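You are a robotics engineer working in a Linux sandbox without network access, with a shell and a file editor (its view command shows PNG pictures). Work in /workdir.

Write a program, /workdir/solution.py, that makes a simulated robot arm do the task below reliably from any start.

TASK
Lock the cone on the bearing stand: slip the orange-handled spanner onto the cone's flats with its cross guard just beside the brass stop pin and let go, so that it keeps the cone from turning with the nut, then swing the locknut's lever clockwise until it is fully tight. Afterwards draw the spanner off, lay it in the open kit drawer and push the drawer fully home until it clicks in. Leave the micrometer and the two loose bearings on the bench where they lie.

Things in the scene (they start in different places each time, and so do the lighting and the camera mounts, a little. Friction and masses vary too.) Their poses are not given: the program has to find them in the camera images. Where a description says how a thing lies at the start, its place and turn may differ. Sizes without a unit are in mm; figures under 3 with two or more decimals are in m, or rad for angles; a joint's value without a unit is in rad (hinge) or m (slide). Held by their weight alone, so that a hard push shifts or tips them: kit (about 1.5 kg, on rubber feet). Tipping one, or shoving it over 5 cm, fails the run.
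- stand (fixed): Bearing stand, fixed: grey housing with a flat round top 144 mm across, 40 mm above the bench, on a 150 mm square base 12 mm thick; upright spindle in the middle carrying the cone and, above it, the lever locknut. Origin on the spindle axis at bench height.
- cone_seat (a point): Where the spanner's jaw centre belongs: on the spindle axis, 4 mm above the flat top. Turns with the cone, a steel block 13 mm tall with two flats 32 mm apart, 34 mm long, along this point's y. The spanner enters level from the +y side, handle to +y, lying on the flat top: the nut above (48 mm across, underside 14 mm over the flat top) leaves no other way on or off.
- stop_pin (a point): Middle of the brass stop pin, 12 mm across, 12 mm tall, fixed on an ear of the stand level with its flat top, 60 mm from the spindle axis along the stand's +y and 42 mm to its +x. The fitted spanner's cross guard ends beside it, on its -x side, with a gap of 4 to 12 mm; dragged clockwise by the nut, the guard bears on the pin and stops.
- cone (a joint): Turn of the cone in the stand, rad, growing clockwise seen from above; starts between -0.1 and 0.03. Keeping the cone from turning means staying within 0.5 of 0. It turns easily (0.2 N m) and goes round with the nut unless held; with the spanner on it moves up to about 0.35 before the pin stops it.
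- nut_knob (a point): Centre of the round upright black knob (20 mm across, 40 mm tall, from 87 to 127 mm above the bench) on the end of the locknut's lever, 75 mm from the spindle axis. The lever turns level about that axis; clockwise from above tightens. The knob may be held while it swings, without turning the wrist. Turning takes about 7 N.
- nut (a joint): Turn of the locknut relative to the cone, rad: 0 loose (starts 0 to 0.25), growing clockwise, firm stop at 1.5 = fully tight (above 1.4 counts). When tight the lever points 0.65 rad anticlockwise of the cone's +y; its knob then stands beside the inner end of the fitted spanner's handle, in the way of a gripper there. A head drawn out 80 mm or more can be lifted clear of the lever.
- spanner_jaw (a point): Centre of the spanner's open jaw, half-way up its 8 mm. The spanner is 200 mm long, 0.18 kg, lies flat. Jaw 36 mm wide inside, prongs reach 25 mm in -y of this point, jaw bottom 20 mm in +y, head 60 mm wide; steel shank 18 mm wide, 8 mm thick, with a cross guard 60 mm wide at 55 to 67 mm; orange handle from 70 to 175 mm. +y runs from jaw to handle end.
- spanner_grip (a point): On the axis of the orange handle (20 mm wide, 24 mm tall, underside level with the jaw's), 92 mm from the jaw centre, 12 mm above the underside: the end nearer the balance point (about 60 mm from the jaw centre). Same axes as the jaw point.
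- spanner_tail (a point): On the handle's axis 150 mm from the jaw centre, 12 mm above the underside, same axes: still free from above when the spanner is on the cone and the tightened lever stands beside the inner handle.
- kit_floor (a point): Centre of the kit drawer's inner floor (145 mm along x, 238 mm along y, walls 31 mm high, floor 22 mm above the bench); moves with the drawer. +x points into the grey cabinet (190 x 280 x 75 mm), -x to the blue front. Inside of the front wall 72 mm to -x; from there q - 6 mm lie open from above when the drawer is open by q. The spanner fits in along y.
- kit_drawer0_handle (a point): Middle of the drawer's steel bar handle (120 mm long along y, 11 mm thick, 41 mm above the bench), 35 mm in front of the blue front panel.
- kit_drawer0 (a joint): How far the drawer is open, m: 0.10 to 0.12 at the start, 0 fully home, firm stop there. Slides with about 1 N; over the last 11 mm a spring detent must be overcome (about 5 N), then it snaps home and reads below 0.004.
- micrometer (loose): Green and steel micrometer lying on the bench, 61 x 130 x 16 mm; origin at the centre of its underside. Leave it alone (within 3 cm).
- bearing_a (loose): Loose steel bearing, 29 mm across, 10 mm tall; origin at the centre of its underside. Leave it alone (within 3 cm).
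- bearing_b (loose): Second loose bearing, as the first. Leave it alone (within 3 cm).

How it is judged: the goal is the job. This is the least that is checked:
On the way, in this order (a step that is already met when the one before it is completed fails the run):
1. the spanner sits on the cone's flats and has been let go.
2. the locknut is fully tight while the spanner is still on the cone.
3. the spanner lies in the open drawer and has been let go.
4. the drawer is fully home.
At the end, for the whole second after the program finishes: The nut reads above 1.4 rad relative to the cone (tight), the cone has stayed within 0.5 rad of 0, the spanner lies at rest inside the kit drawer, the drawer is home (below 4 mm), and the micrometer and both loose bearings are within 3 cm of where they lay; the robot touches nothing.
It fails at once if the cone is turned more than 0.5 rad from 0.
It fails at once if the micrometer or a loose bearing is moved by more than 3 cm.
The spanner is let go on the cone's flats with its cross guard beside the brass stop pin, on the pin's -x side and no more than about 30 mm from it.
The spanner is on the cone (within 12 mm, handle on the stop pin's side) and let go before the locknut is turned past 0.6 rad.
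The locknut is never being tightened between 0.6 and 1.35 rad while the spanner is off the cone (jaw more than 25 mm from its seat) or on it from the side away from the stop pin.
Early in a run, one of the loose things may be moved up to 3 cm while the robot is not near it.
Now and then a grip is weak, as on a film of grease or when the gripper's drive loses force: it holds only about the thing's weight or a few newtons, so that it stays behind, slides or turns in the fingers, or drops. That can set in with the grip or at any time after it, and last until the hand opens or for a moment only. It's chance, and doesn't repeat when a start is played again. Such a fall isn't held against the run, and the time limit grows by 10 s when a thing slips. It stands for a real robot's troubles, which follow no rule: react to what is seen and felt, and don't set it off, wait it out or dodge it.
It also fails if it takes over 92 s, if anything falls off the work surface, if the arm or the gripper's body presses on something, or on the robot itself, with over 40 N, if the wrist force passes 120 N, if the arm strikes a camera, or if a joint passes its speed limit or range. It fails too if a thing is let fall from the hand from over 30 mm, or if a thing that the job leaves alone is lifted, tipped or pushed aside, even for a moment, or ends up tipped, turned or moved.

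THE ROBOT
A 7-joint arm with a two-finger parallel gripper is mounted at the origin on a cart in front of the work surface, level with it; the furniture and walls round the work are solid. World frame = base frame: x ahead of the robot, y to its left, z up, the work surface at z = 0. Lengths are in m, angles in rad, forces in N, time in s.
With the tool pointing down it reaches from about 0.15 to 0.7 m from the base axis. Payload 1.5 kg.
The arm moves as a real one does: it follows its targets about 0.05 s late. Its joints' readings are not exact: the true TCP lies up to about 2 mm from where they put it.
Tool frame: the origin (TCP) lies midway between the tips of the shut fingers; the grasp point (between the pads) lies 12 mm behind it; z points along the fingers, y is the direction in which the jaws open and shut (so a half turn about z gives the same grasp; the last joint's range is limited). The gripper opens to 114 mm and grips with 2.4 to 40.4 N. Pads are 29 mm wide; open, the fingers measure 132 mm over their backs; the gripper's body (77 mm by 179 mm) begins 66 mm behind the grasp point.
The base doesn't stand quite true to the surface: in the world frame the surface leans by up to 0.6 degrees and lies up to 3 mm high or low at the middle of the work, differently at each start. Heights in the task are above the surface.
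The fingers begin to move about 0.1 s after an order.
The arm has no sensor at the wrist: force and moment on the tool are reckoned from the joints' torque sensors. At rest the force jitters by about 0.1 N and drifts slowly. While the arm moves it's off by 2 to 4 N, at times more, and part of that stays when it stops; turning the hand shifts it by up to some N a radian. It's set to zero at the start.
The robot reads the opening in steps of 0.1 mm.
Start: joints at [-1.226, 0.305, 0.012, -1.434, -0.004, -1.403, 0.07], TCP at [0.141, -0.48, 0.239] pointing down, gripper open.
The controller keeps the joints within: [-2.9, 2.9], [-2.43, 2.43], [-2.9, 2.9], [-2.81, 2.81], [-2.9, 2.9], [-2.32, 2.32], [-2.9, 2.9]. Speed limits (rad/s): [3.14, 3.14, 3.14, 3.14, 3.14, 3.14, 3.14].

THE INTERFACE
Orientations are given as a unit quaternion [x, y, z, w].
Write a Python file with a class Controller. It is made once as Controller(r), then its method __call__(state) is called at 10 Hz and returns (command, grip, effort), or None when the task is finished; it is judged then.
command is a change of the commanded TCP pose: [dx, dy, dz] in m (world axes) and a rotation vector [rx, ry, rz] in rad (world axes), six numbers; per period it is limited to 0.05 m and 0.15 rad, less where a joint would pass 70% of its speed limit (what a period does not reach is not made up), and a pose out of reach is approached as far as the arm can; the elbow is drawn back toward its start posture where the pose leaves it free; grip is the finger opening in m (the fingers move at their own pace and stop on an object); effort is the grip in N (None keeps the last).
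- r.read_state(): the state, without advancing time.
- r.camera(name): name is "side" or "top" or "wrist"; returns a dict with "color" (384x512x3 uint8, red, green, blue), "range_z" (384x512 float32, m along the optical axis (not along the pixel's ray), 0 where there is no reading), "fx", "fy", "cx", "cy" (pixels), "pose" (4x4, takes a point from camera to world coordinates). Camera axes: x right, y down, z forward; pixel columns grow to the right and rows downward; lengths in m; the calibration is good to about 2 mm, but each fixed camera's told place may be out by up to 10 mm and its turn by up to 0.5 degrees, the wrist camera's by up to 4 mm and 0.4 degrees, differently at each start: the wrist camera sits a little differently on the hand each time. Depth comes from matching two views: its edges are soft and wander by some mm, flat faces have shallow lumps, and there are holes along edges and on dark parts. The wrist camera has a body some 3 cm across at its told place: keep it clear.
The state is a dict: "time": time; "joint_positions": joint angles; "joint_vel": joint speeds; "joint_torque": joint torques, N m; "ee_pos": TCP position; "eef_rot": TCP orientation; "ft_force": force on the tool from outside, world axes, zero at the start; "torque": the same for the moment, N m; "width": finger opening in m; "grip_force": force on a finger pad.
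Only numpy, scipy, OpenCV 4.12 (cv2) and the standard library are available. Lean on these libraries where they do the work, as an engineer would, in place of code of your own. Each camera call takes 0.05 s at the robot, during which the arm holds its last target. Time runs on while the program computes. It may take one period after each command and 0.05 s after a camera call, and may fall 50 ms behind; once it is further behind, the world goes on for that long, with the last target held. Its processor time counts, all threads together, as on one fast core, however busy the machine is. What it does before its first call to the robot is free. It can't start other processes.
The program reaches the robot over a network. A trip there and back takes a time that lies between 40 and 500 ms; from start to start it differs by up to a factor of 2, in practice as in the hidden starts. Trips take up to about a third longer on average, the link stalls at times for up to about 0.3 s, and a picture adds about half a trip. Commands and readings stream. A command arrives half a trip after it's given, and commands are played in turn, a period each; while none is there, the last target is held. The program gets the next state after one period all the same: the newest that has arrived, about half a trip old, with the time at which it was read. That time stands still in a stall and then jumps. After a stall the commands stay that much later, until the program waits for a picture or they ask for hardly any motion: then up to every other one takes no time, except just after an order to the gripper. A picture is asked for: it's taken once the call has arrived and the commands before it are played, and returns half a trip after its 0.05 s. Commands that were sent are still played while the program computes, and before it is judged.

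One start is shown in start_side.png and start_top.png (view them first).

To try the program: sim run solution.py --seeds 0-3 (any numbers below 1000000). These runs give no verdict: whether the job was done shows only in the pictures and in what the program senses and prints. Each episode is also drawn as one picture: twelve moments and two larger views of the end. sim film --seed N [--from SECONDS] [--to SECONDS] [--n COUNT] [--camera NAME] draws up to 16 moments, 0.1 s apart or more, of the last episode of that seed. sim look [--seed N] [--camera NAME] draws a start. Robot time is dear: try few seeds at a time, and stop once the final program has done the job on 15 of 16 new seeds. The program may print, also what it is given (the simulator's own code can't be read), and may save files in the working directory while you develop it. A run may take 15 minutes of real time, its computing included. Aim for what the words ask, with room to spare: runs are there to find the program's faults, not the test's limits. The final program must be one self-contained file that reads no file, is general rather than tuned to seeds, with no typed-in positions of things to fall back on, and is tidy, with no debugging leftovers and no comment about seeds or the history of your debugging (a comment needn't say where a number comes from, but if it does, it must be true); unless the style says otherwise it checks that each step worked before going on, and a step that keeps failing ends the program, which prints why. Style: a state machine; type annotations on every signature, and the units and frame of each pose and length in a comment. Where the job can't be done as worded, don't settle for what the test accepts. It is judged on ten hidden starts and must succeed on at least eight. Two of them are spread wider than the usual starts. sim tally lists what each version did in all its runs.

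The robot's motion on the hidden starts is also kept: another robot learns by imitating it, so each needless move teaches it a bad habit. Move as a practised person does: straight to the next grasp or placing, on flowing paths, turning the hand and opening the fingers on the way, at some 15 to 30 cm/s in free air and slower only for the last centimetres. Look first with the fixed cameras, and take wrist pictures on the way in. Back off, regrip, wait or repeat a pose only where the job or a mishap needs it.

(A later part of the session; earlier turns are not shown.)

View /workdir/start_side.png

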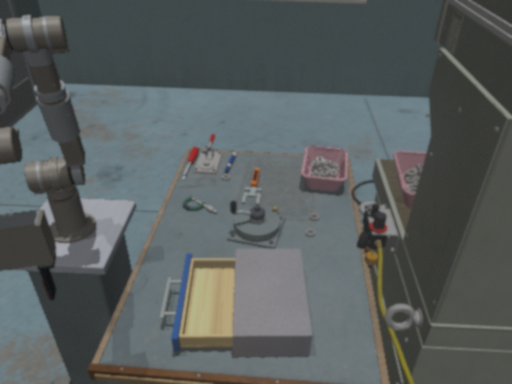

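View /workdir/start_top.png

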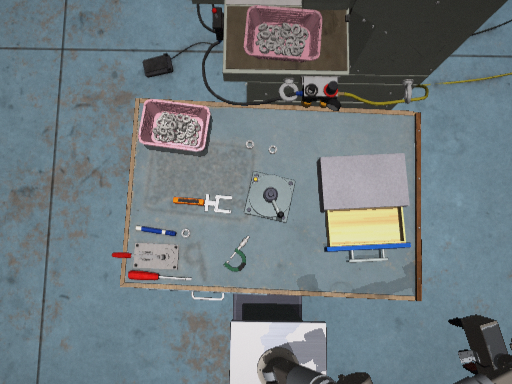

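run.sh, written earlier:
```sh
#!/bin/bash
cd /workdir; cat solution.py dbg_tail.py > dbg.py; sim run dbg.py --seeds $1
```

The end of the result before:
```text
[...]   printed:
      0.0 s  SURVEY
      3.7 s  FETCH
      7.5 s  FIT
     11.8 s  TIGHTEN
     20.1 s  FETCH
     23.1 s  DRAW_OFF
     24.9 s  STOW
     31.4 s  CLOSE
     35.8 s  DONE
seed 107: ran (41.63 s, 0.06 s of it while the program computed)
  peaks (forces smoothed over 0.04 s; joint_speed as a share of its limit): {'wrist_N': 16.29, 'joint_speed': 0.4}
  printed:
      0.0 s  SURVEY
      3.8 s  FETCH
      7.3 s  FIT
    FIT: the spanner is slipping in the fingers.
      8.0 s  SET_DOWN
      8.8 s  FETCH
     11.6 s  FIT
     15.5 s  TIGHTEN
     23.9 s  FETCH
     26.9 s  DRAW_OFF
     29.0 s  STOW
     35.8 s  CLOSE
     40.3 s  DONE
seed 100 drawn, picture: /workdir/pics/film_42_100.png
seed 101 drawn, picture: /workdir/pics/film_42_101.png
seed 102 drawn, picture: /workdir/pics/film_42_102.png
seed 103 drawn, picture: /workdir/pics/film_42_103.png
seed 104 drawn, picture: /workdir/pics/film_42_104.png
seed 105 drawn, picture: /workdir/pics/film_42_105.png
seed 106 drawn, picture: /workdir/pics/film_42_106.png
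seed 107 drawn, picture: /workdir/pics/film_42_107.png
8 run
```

```bash
cd /workdir; sim run solution.py --seeds 108-115 | grep -vE " s  (SURVEY|FETCH|FIT|TIGHTEN|DRAW_OFF|STOW|CLOSE)$|printed|drawn"; python -c "
import cv2,glob,numpy as np
T=[]
for s in range(100,116):
    I=cv2.imread(glob.glob(f'pics/film_*_{s}.png')[-1])
    a=cv2.resize(I[70:225,55:255],None,fx=1.25,fy=1.25); b=cv2.resize(I[520:675,955:1155],None,fx=1.25,fy=1.25)
    c=cv2.resize(I[770:1040,730:1120],(500,346)); t=np.vstack([np.hstack([a,b]),c]); cv2.putText(t,str(s),(5,20),0,0.7,(0,255,255),2); T.append(t)
for n in (0,1): cv2.imwrite(f'm{n}.png',np.vstack([np.hstack(T[8*n+i:8*n+i+4]) for i in (0,4)]))
"
```

View /workdir/m0.png

View /workdir/m1.png

```text
seed 108: ran (35.91 s, 0.1 s of it while the program computed)
  peaks (forces smoothed over 0.04 s; joint_speed as a share of its limit): {'wrist_N': 15.29, 'joint_speed': 0.49}
     34.6 s  DONE
seed 109: ran (36.93 s, 0.1 s of it while the program computed)
  peaks (forces smoothed over 0.04 s; joint_speed as a share of its limit): {'wrist_N': 15.04, 'joint_speed': 0.39}
     35.6 s  DONE
seed 110: ran (36.67 s, 0.1 s of it while the program computed)
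  peaks (forces smoothed over 0.04 s; joint_speed as a share of its limit): {'wrist_N': 15.33, 'joint_speed': 0.41}
     35.4 s  DONE
seed 111: ran (36.52 s, 0.1 s of it while the program computed)
  peaks (forces smoothed over 0.04 s; joint_speed as a share of its limit): {'wrist_N': 16.72, 'joint_speed': 0.4}
     35.2 s  DONE
seed 112: ran (41.31 s, 0.21 s of it while the program computed)
  peaks (forces smoothed over 0.04 s; joint_speed as a share of its limit): {'wrist_N': 14.88, 'joint_speed': 0.42}
    DRAW_OFF: the spanner stayed on the cone.
     40.0 s  DONE
seed 113: ran (37.44 s, 0.06 s of it while the program computed)
  peaks (forces smoothed over 0.04 s; joint_speed as a share of its limit): {'wrist_N': 15.69, 'joint_speed': 0.49}
     36.1 s  DONE
seed 114: ran (37.06 s, 0.1 s of it while the program computed)
  peaks (forces smoothed over 0.04 s; joint_speed as a share of its limit): {'wrist_N': 15.37, 'joint_speed': 0.41}
     35.7 s  DONE
seed 115: ran (42.64 s, 0.15 s of it while the program computed)
  peaks (forces smoothed over 0.04 s; joint_speed as a share of its limit): {'wrist_N': 15.26, 'joint_speed': 0.48}
    DRAW_OFF: the spanner is slipping in the fingers.
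     25.2 s  SET_DOWN
     41.3 s  DONE
8 run
```

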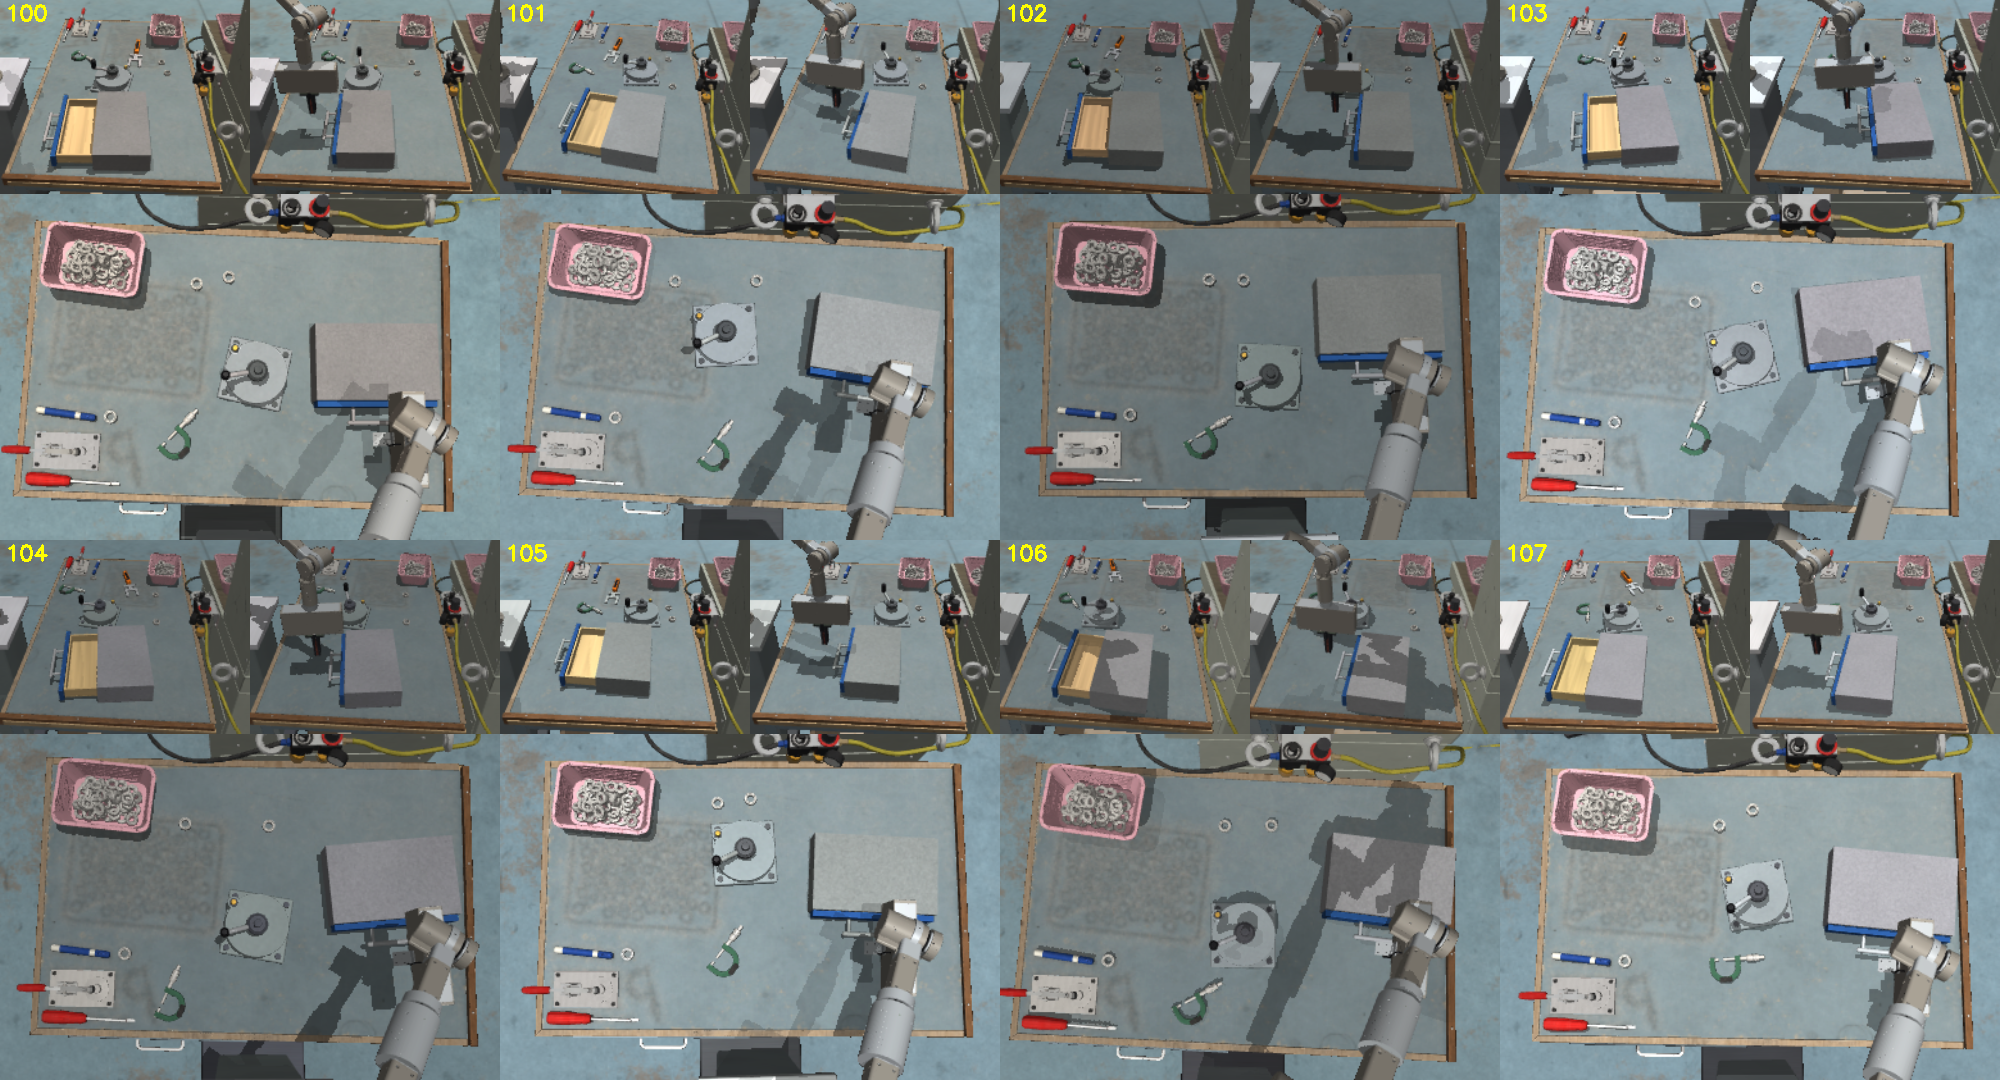

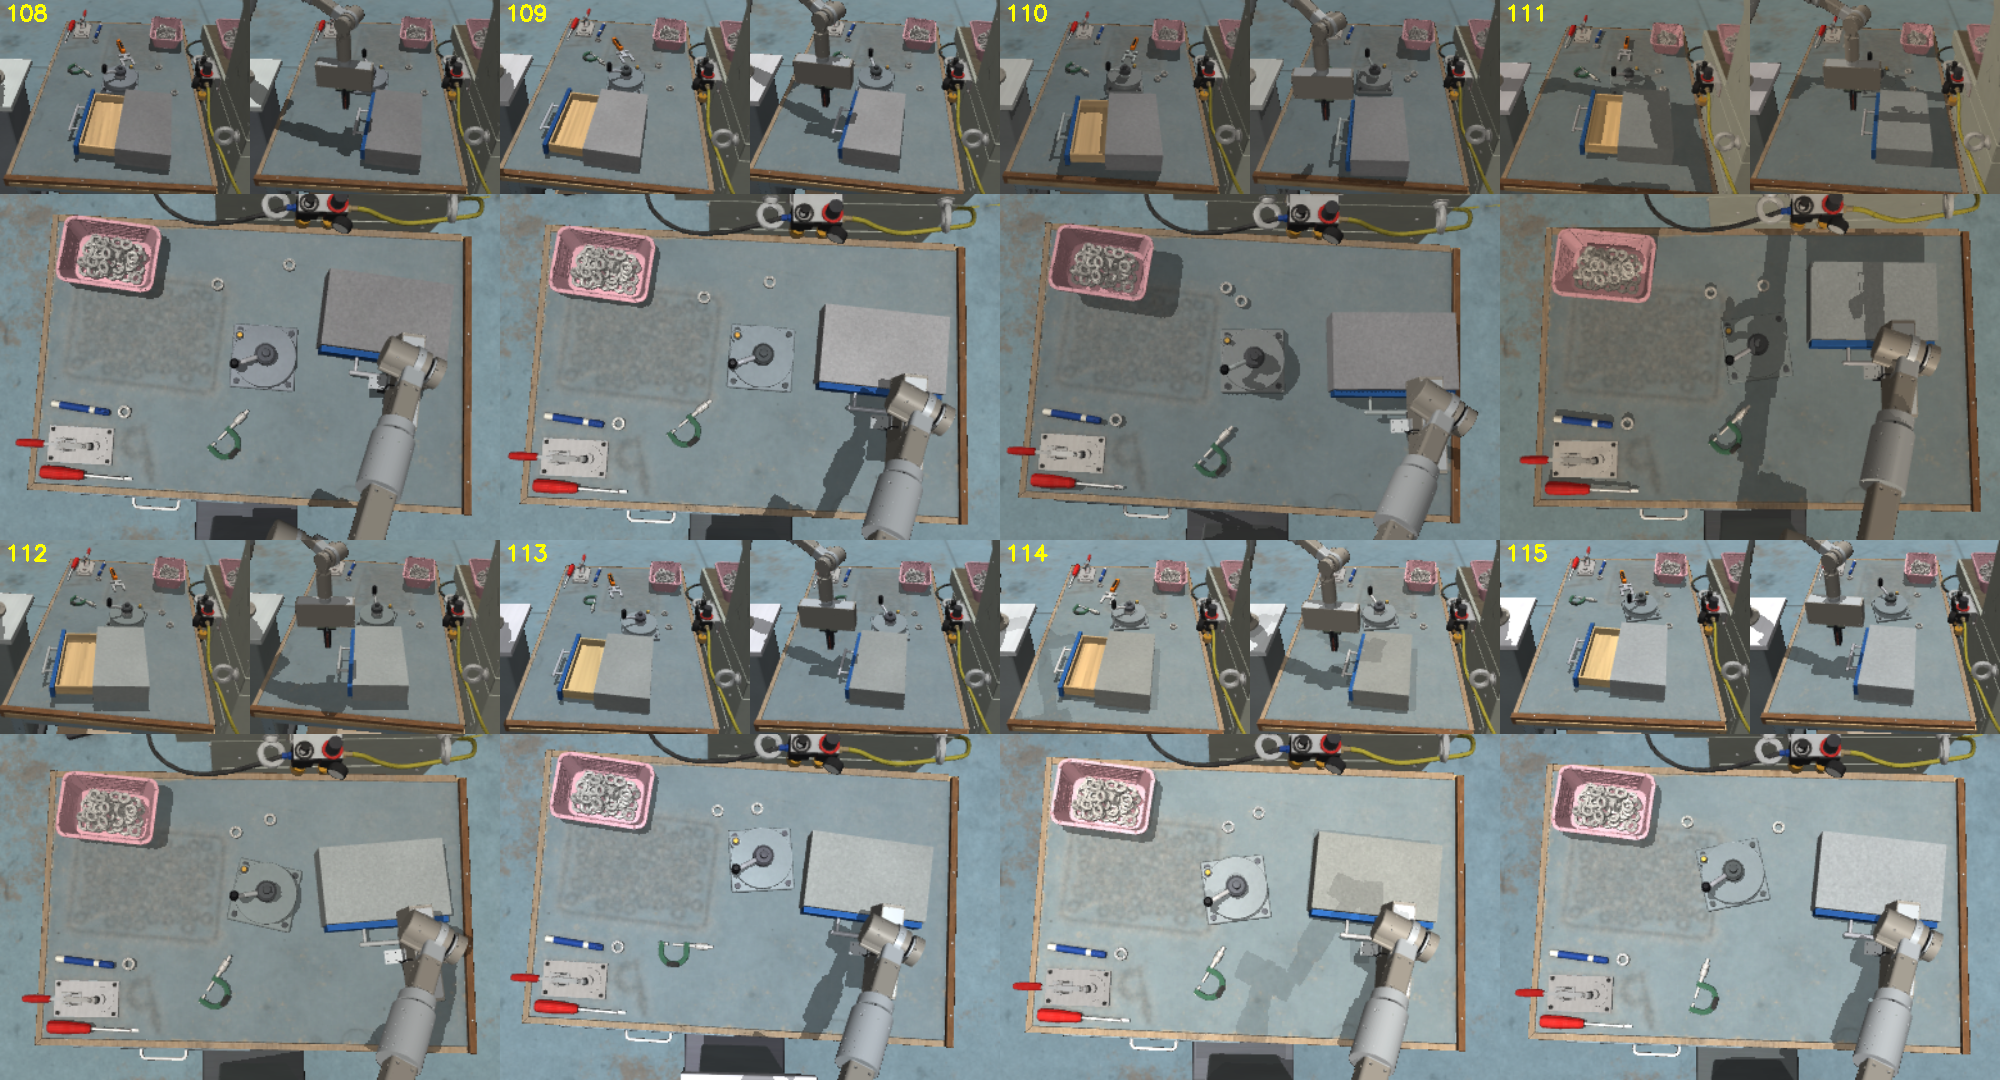

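```bash
cd /workdir; sim film --seed 115 --from 22.5 --to 37 --n 16; cp $(ls -t pics/part_*115.png | head -1) m.png; sim tally; mkdir -p dev; mv probe*.py dbg*.py inj*.* t?.py off.py v.py util.py run.sh m0.png m1.png m2.png data dev/ ; rm -rf __pycache__; ls
```

View /workdir/m.png

```text
picture: /workdir/pics/part_3_115.png
version 1, probe0.py: 1 runs, on seeds 0; peak wrist force 0 N, highest fall 0 mm, largest shift of a thing to be left alone 0 mm
version 2, probe1.py: 1 runs, on seeds 0; peak wrist force 1 N, highest fall 0 mm, largest shift of a thing to be left alone 0 mm
version 3, dbg.py: 1 runs, on seeds 0; peak wrist force 7 N, highest fall 0 mm, largest shift of a thing to be left alone 0 mm
version 4, dbg.py: 1 runs, on seeds 0; peak wrist force 22 N, highest fall 0 mm, largest shift of a thing to be left alone 0 mm
version 5, dbg.py: 2 runs, on seeds 1-2; peak wrist force 19 N, highest fall 0 mm, largest shift of a thing to be left alone 0 mm
version 6, dbg.py: 8 runs, on seeds 3-10; peak wrist force 18 N, highest fall 0 mm, largest shift of a thing to be left alone 0 mm
version 7, inj.py: 4 runs, on seeds 11-14; peak wrist force 21 N, highest fall 52 mm, largest shift of a thing to be left alone 0 mm
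version 8, inj.py: 4 runs, on seeds 15-18; peak wrist force 43 N, highest fall 34 mm, largest shift of a thing to be left alone 3 mm
version 9, inj.py: 4 runs, on seeds 19-22; peak wrist force 18 N, highest fall 108 mm, largest shift of a thing to be left alone 0 mm
version 10, inj.py: 4 runs, on seeds 19-22; peak wrist force 18 N, highest fall 172 mm, largest shift of a thing to be left alone 2 mm
version 11, inj.py: 4 runs, on seeds 23-26; peak wrist force 18 N, highest fall 0 mm, largest shift of a thing to be left alone 0 mm
version 12, solution.py as it stands: 16 runs, on seeds 100-115; peak wrist force 17 N, highest fall 0 mm, largest shift of a thing to be left alone 0 mm
dev
m.png
pics
solution.py
start_side.png
start_top.png
```

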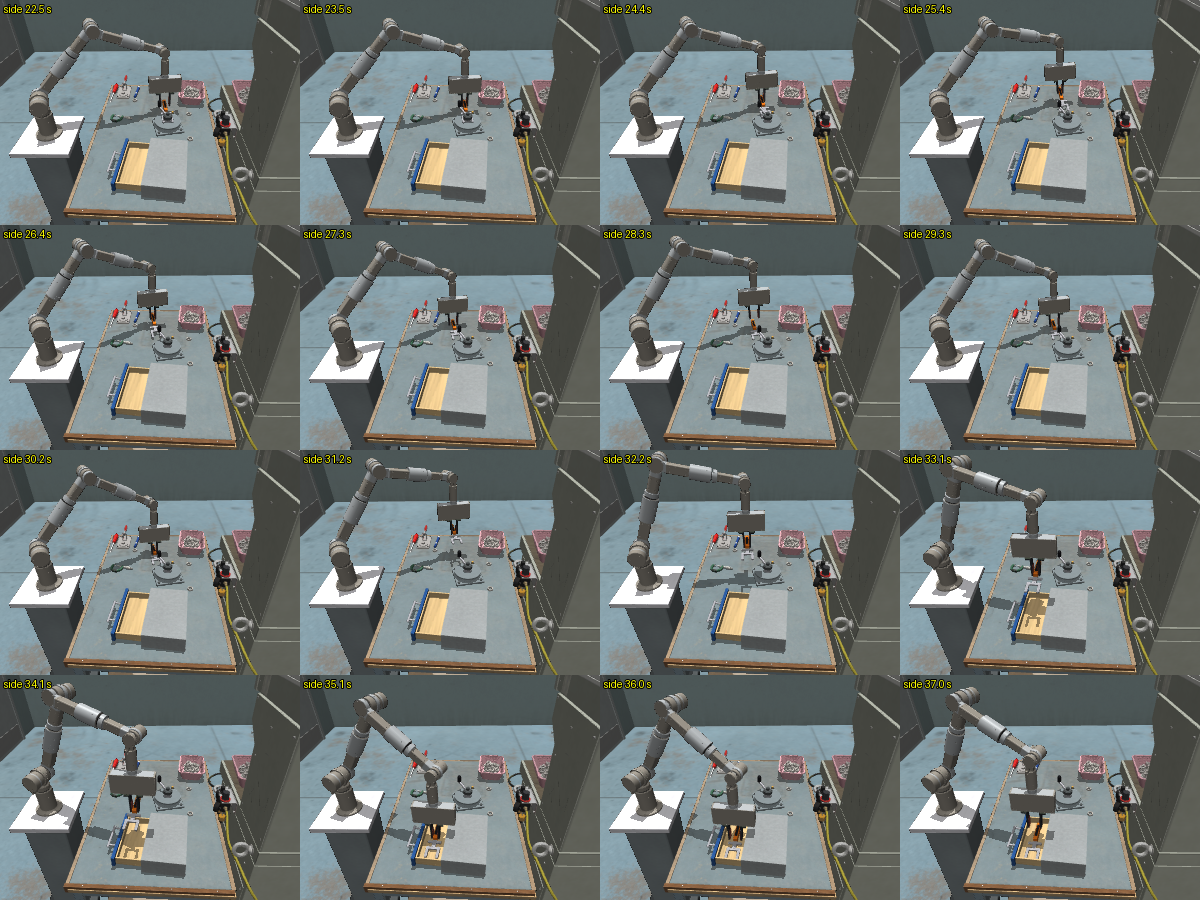

